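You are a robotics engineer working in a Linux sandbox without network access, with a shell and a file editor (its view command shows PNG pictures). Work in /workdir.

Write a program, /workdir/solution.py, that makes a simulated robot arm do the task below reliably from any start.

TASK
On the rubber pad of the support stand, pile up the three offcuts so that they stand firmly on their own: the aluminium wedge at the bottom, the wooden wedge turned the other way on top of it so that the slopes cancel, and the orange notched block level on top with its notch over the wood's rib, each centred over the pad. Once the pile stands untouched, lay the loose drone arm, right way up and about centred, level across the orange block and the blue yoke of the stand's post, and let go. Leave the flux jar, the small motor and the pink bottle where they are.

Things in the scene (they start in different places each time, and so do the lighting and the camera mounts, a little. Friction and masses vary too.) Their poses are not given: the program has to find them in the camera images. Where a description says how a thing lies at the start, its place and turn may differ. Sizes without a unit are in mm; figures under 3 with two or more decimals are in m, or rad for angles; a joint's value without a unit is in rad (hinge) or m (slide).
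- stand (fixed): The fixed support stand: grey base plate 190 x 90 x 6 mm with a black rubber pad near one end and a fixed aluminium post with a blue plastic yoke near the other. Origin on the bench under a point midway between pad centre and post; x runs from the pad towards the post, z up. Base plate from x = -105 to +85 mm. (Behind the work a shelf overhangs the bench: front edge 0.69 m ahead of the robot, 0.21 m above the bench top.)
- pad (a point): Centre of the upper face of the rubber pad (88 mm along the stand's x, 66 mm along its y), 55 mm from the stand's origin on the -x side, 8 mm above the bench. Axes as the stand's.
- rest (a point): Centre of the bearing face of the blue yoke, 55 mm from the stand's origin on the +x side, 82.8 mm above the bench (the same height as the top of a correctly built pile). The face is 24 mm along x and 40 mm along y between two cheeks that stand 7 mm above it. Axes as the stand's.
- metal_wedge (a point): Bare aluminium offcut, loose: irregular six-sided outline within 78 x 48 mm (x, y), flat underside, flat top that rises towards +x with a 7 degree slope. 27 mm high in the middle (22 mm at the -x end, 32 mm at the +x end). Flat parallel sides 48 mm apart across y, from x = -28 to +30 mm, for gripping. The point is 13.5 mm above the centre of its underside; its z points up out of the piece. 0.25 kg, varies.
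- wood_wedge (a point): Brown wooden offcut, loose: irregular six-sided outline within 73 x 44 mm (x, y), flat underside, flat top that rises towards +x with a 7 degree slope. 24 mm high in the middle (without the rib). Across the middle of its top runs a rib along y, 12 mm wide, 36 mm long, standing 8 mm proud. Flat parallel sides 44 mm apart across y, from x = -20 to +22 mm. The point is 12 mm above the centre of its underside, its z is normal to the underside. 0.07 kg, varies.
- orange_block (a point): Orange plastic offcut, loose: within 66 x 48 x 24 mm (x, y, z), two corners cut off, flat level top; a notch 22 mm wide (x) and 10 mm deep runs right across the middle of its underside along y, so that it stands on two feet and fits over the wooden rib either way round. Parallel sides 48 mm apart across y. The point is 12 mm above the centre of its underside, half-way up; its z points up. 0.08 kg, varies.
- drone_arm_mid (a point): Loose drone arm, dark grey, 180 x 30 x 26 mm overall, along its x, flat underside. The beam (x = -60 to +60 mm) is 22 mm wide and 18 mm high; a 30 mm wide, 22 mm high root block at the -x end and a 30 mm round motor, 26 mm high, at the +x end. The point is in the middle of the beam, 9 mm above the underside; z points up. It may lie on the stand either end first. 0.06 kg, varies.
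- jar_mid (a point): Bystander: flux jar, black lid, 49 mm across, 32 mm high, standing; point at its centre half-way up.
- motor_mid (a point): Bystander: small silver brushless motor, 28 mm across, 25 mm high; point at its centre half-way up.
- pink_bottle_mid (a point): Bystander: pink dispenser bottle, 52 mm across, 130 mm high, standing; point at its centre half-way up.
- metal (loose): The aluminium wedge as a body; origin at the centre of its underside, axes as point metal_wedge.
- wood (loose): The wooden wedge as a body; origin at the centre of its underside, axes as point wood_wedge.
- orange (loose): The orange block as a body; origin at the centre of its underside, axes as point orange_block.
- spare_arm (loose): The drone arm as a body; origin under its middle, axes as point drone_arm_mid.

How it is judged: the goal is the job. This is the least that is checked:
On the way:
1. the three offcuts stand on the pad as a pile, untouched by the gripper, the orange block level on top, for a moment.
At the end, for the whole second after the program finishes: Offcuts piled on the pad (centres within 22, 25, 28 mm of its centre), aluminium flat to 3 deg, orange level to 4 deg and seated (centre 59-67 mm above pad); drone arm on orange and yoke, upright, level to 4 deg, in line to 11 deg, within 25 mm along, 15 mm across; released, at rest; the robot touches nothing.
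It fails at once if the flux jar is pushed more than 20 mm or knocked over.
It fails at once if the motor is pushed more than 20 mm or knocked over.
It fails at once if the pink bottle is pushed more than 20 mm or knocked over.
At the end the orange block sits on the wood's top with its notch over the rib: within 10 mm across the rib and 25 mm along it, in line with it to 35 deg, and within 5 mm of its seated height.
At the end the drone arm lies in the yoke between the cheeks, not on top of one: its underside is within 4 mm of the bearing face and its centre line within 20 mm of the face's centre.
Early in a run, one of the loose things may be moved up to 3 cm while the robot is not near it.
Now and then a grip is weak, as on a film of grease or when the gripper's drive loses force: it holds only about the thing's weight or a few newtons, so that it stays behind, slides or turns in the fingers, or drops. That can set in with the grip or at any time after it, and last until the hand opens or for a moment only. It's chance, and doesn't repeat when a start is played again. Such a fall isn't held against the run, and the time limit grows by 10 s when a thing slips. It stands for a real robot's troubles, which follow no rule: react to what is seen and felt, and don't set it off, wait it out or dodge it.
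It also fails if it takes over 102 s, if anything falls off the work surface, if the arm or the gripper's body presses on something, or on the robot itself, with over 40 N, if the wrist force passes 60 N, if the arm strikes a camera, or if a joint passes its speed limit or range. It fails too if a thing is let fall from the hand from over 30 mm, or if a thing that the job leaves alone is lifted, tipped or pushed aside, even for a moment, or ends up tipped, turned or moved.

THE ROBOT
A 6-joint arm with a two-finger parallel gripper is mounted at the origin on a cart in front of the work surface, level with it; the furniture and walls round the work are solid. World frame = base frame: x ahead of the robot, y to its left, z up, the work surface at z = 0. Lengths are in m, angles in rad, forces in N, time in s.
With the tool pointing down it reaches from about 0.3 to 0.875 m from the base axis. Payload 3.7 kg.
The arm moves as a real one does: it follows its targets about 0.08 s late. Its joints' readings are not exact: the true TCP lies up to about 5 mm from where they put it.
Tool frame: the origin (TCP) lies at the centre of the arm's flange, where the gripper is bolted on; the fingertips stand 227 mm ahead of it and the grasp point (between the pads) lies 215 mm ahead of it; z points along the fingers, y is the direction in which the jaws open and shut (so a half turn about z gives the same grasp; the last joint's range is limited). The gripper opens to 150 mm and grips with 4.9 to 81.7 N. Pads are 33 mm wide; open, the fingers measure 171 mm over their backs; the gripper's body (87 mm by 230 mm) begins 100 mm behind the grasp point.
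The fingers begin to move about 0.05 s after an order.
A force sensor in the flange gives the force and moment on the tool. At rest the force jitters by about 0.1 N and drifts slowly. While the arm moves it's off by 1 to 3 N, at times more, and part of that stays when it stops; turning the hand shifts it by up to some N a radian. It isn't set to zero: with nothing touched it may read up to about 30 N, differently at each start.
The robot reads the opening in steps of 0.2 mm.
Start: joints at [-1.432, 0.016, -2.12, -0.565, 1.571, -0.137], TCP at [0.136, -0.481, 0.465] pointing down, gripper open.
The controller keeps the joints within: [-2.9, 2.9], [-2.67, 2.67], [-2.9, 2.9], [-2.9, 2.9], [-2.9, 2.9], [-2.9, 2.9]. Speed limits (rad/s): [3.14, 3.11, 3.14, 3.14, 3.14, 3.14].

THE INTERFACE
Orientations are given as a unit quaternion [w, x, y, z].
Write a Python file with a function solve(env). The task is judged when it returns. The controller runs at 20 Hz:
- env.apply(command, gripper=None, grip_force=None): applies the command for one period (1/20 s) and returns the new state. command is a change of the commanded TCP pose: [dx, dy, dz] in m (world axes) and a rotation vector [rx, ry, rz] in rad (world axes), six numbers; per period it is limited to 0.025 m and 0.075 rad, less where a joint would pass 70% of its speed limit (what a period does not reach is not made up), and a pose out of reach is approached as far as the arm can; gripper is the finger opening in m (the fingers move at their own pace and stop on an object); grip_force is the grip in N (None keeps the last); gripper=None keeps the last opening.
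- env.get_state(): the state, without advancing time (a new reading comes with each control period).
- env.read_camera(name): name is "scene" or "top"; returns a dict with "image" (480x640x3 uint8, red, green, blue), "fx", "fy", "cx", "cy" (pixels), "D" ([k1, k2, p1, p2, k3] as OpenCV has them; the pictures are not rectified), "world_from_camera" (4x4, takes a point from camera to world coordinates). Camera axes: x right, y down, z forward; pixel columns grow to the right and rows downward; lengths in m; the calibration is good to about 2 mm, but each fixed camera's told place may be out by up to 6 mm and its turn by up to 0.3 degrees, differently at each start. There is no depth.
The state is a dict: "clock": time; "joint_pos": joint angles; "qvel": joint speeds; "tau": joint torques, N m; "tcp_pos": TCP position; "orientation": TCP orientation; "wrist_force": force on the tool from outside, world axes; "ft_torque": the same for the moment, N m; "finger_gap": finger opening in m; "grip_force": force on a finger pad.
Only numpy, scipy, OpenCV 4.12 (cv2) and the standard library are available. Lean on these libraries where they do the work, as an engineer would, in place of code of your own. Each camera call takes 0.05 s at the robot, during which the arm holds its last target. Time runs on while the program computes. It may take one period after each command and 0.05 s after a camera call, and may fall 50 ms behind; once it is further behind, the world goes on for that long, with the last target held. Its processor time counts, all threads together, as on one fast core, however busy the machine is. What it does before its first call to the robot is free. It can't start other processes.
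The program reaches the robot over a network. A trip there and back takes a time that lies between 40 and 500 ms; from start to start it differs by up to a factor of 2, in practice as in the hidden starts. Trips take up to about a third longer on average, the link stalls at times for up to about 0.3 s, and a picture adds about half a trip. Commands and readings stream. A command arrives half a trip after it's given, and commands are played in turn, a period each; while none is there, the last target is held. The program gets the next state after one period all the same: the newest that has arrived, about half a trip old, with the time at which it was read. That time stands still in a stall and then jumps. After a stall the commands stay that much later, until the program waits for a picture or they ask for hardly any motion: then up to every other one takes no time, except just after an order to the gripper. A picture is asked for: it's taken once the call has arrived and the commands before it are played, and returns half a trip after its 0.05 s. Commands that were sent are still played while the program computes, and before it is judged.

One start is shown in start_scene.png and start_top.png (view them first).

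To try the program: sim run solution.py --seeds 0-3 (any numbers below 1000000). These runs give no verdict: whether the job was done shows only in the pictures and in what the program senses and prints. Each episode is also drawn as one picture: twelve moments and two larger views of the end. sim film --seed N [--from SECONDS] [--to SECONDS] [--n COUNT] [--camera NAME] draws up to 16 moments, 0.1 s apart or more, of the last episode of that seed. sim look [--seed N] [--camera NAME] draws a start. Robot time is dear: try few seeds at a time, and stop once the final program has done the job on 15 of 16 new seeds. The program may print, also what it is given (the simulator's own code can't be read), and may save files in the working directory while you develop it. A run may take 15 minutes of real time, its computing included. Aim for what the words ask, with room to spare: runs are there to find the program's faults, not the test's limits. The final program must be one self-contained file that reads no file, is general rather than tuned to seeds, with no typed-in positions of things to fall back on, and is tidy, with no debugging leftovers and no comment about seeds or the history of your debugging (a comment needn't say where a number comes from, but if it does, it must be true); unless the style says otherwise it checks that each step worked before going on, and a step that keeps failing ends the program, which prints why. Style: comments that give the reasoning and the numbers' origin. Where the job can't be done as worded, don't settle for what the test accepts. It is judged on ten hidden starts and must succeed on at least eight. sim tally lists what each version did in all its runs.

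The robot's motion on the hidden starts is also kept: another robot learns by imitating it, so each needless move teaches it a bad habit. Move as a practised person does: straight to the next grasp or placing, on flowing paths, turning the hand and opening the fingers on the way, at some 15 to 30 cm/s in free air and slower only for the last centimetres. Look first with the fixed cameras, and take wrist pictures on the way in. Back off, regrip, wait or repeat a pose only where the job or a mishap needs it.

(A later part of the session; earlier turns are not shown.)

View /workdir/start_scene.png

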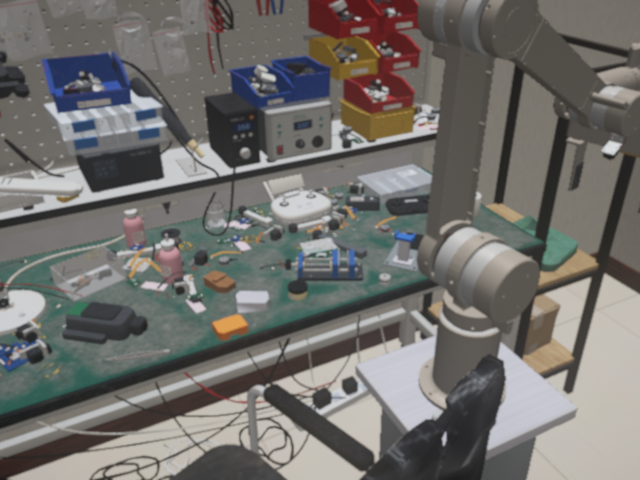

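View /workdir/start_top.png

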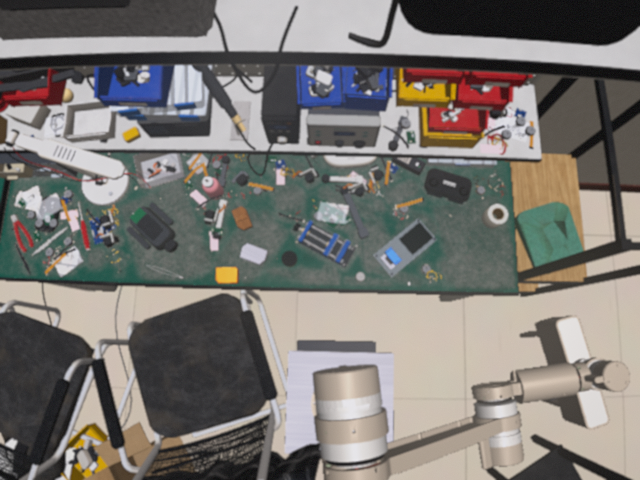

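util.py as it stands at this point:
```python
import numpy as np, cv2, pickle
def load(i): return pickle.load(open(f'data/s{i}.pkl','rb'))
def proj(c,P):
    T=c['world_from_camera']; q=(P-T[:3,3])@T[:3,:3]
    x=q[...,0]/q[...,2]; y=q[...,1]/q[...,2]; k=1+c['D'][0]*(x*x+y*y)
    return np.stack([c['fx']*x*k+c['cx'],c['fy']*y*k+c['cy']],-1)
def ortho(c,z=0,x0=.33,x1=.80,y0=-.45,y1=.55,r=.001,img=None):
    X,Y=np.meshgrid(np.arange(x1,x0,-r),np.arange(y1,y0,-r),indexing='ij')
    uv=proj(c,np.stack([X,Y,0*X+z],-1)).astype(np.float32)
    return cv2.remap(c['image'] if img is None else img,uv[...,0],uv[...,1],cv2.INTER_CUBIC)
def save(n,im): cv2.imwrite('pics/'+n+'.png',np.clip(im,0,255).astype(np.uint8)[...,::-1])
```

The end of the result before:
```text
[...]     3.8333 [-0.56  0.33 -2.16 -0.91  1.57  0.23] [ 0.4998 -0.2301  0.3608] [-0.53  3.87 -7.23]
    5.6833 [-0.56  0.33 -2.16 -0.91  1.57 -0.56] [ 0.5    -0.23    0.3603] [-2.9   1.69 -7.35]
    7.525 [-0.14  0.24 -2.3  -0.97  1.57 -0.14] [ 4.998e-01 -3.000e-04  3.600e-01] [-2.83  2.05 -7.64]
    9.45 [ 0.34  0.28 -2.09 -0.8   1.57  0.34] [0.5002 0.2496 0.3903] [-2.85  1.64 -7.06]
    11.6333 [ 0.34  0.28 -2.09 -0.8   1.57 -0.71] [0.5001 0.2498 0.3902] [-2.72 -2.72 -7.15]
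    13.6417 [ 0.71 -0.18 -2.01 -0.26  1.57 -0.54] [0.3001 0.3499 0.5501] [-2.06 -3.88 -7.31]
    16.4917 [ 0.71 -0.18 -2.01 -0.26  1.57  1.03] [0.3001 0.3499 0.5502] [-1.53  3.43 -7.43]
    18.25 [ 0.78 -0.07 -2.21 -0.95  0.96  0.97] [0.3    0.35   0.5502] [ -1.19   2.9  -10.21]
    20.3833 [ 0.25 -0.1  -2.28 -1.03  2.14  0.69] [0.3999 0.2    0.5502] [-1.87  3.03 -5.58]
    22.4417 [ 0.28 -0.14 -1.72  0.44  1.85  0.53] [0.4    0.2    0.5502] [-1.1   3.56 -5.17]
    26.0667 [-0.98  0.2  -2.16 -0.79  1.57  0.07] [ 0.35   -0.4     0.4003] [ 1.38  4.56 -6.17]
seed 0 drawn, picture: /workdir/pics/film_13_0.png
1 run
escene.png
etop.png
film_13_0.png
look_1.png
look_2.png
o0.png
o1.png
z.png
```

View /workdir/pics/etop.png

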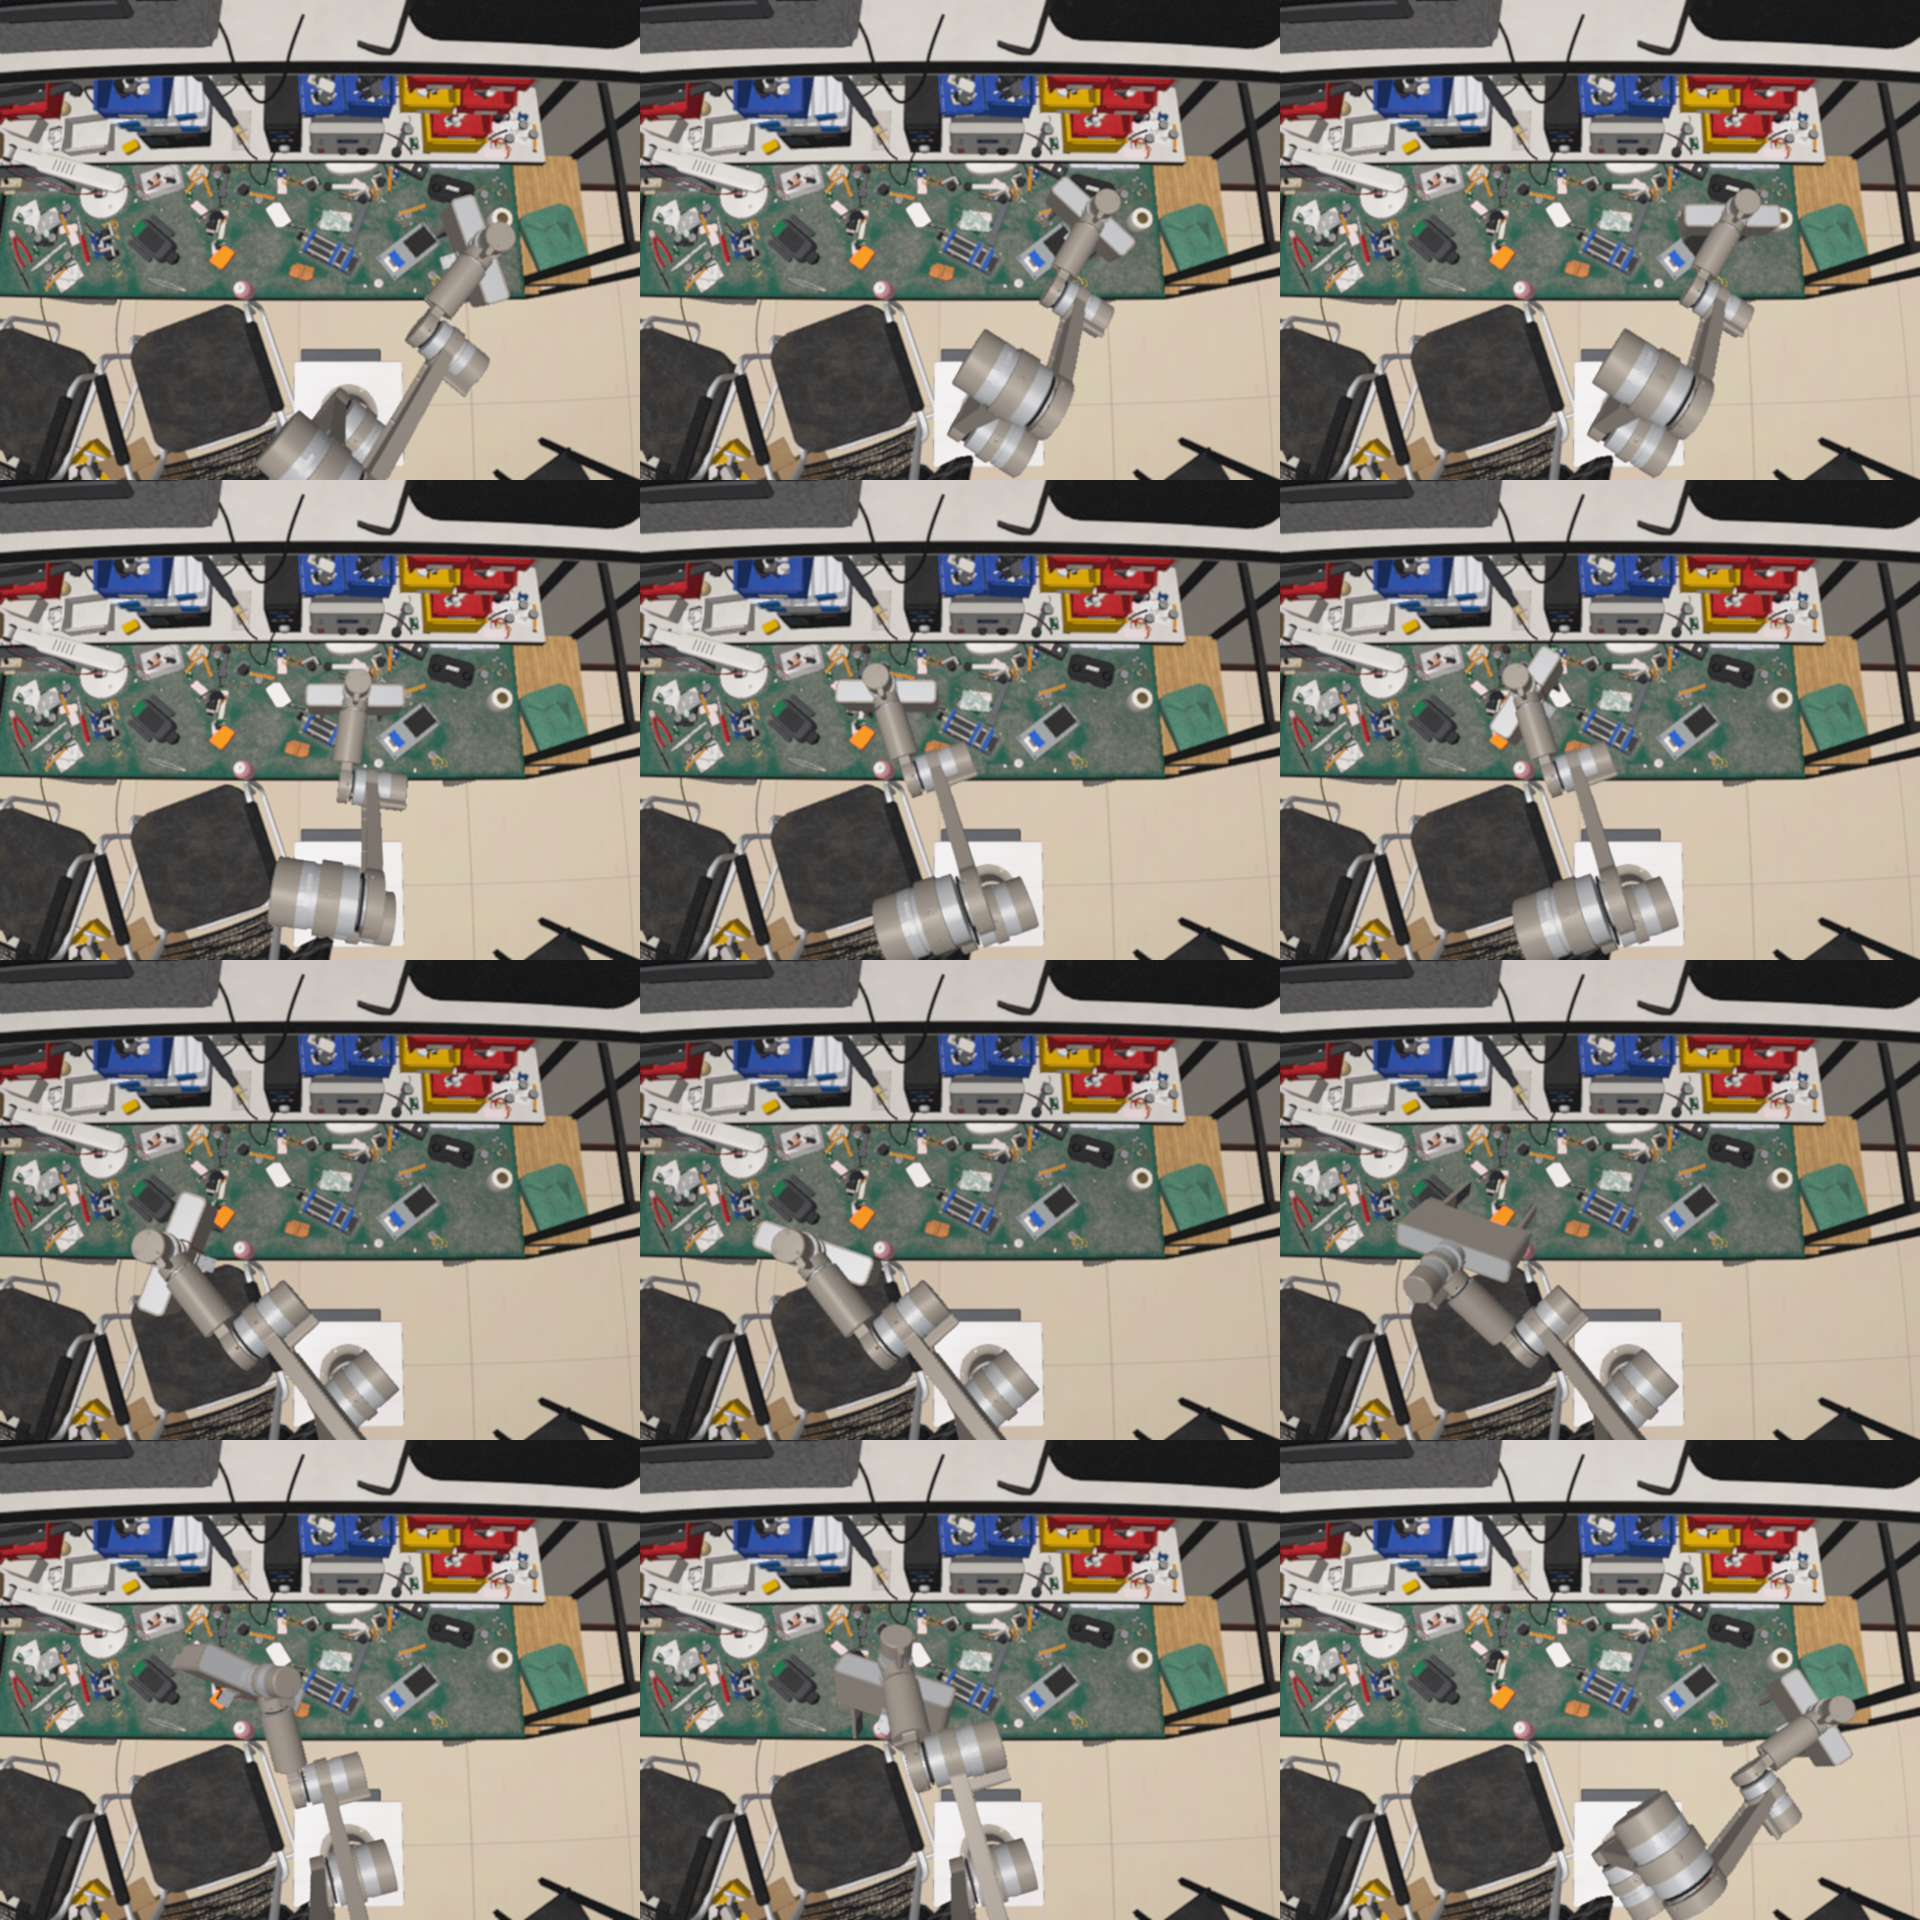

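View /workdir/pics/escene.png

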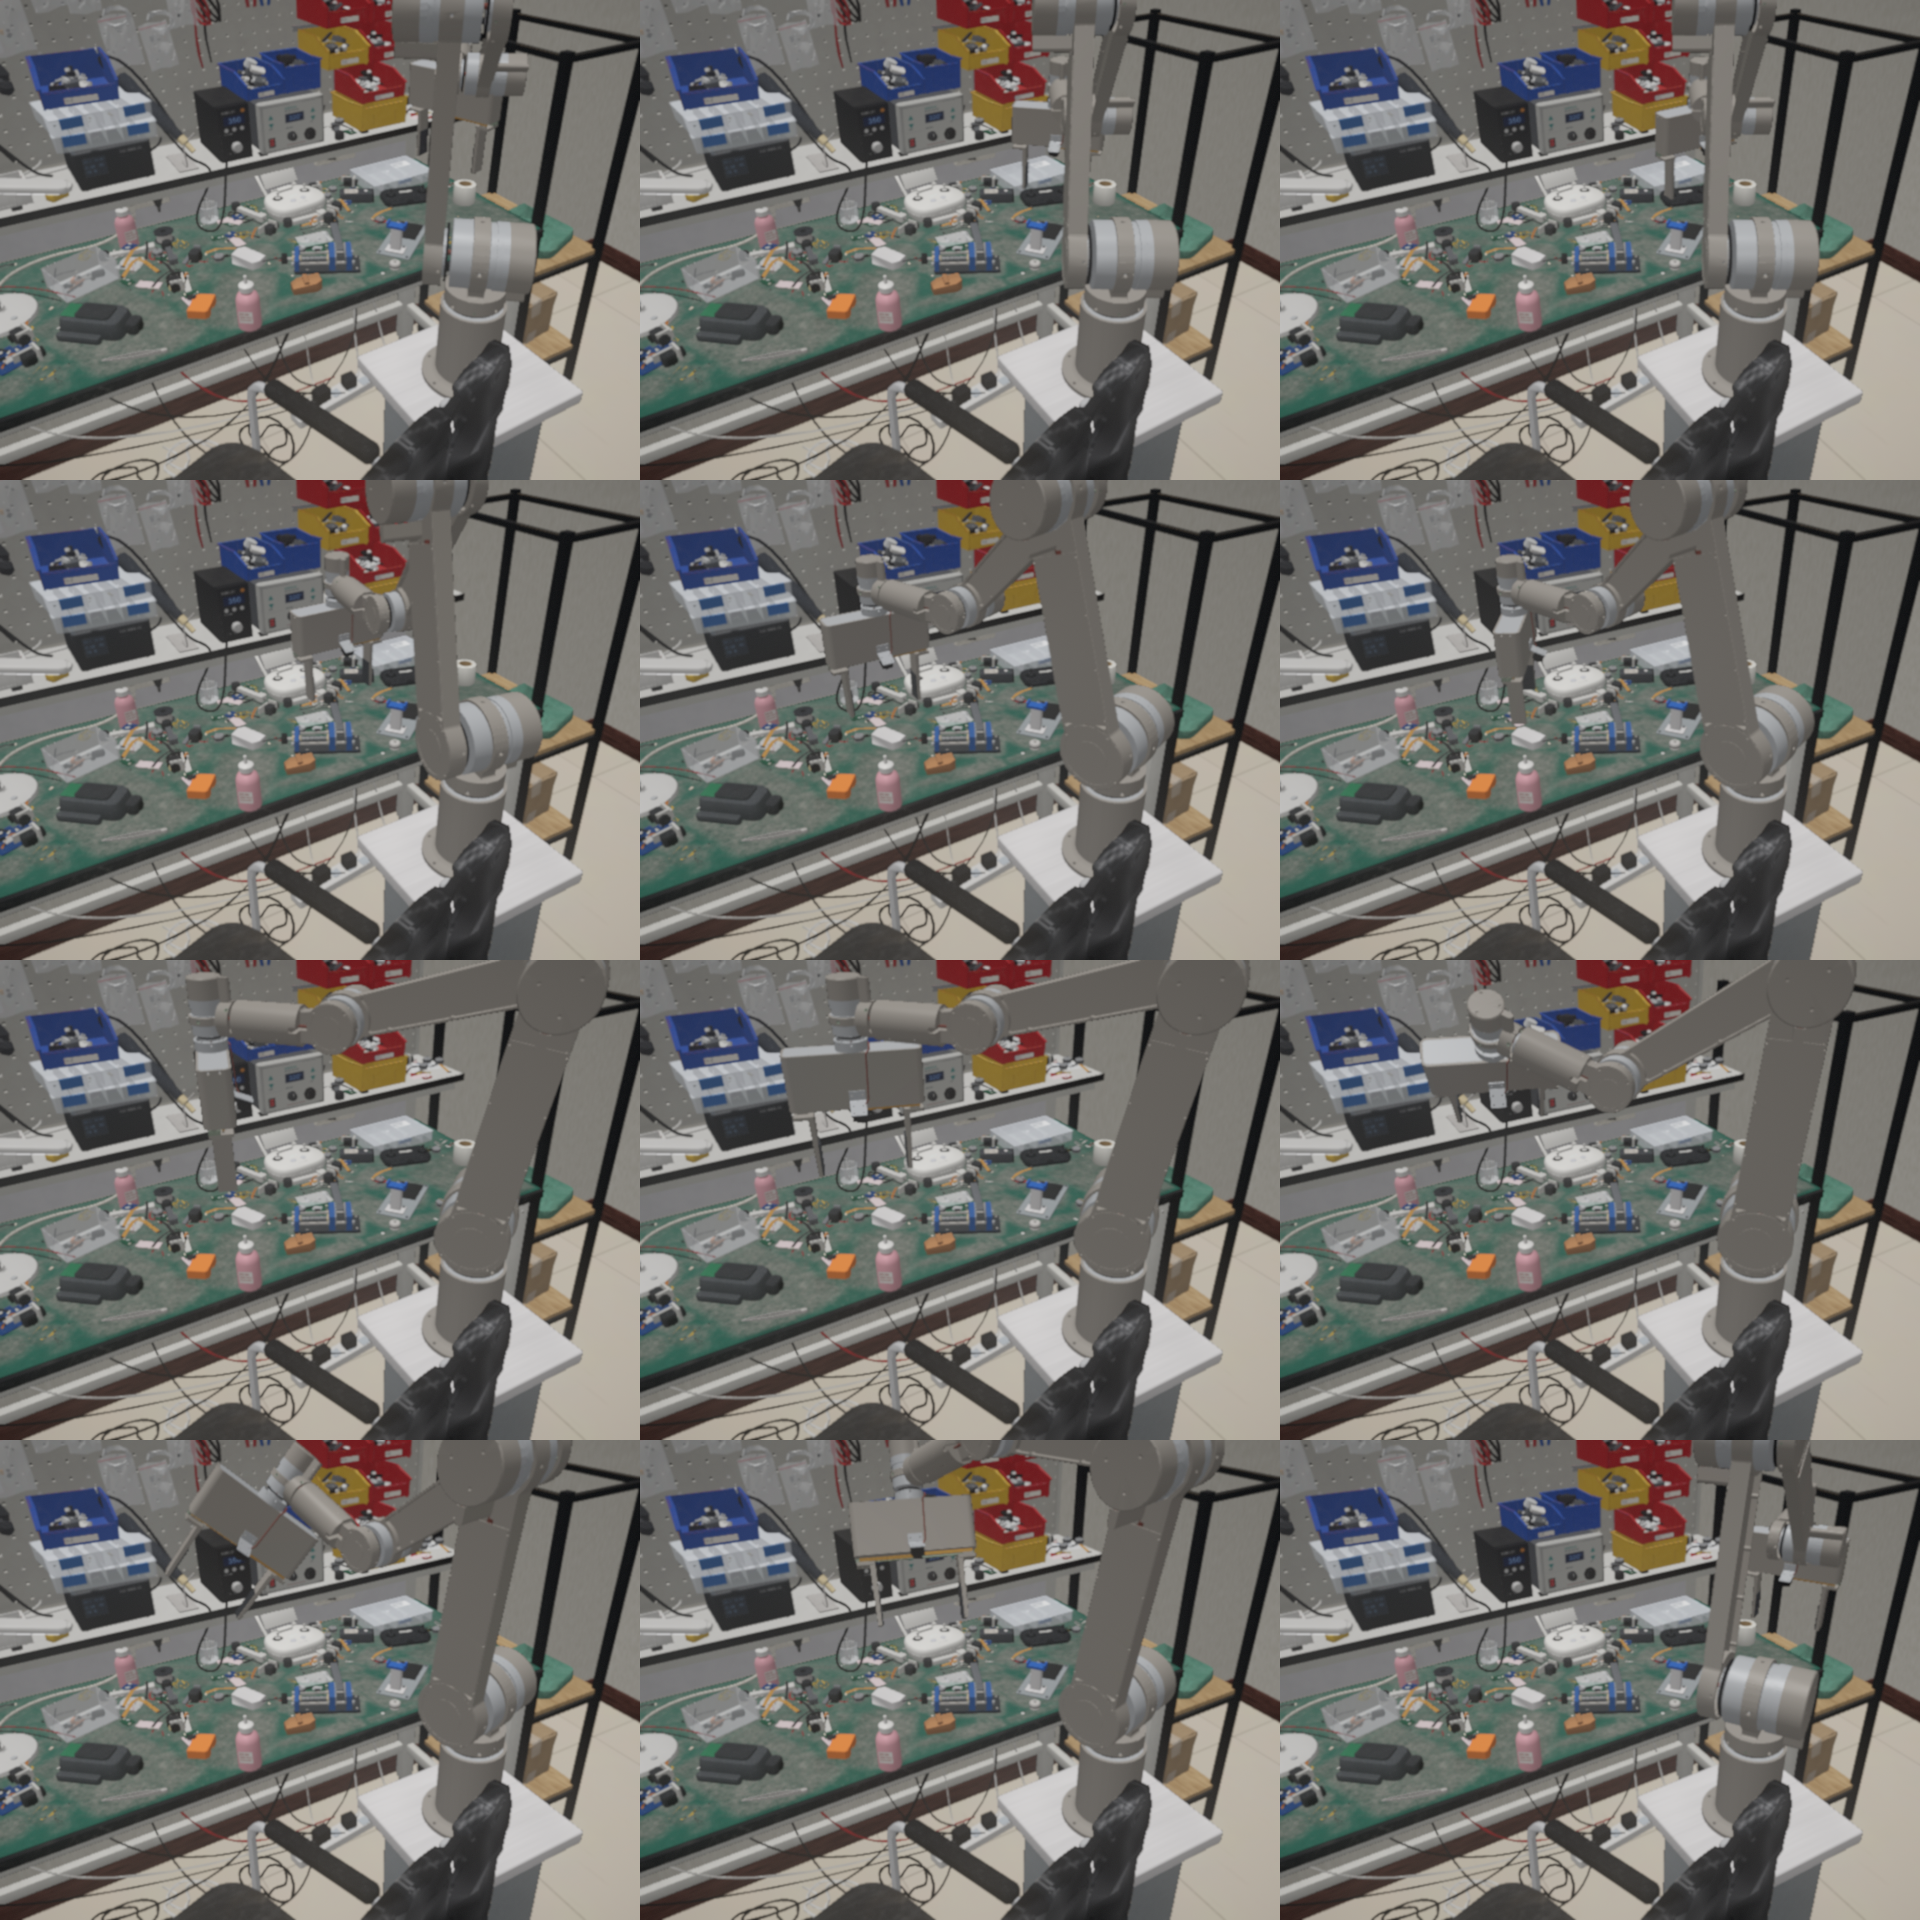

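```bash
cd /workdir; cat > kin.py <<'E'
from util import *
from scipy.spatial.transform import Rotation as Ro
log,sh=pickle.load(open('data/ex1.pkl','rb'))
q=np.array([s['joint_pos'] for s in log]);p=np.array([s['tcp_pos'] for s in log]);R=Ro.from_quat([s['orientation'] for s in log],scalar_first=True)
import itertools
best=[]
for sg in itertools.product([1,-1],repeat=5):
  for off in (0,np.pi):
    a=q[:,1:]*sg
    R1=Ro.from_euler('z',q[:,0]);R2=R1*Ro.from_euler('y',a[:,0]);R3=R2*Ro.from_euler('y',a[:,1]);R4=R3*Ro.from_euler('y',a[:,2]);R5=R4*Ro.from_euler('z',a[:,3]);R6=R5*Ro.from_euler('y',a[:,4])
    E=R6.inv()*R; best.append(((E*E[0].inv()).magnitude().max(),sg,E[0].as_matrix().round(3),(R1,R2,R3,R4,R5,R6)))
b=min(best,key=lambda t:t[0]);print(b[:3])
R1,R2,R3,R4,R5,R6=[r.as_matrix() for r in b[3]]
A=np.stack([R1[:,:,2],R1[:,:,1],R1[:,:,0],R2[:,:,2],R3[:,:,2],R4[:,:,2],R5[:,:,1]],-1).reshape(-1,7)
x=np.linalg.lstsq(A,p.ravel(),rcond=None)[0];print(x.round(4),abs(A@x-p.ravel()).max())
def plane(s,cam,o,a,b,na,nb):
    R=Ro.from_quat(s['state']['orientation'],scalar_first=True).as_matrix()
    U,V=np.meshgrid(np.arange(*na,.5)/1e3,np.arange(*nb,.5)/1e3)
    P=(np.array(o)+U[...,None]*a+V[...,None]*b)@R.T+s['state']['tcp_pos']
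    uv=proj(s[cam],P).astype(np.float32); im=cv2.remap(s[cam]['image'],uv[...,0],uv[...,1],cv2.INTER_CUBIC)
    im=np.clip(im*(1.5 if cam=='scene' else 1),0,255);im[::100,::4]=255;im[::4,::100]=255;return im
X,Y,Z=np.eye(3)
save('g',np.vstack([np.hstack([plane(sh[7],'scene',[-.025,0,0],Y,Z,(-150,150),(-50,250)),plane(sh[6],'scene',[0,0,0],X,Z,(-150,150),(-50,250)),plane(sh[8],'top',[.025,0,0],Y,Z,(-150,150),(-50,250))]),
np.hstack([plane(sh[i],'top',[0,0,0.005],Y,-X,(-150,150),(-150,150)) for i in (2,3,5)])]))
E
python3 kin.py
```

View /workdir/pics/g.png

View /workdir/pics/film_13_0.png

```text
(np.float64(1.038518545263806e-15), (1, -1, 1, 1, -1), array([[-0., -1.,  0.],
       [-0., -0., -1.],
       [ 1., -0., -0.]]))
[ 0.2746  0.0682 -0.      0.4156  0.3268  0.2126 -0.0499] 5.551115123125783e-16
```

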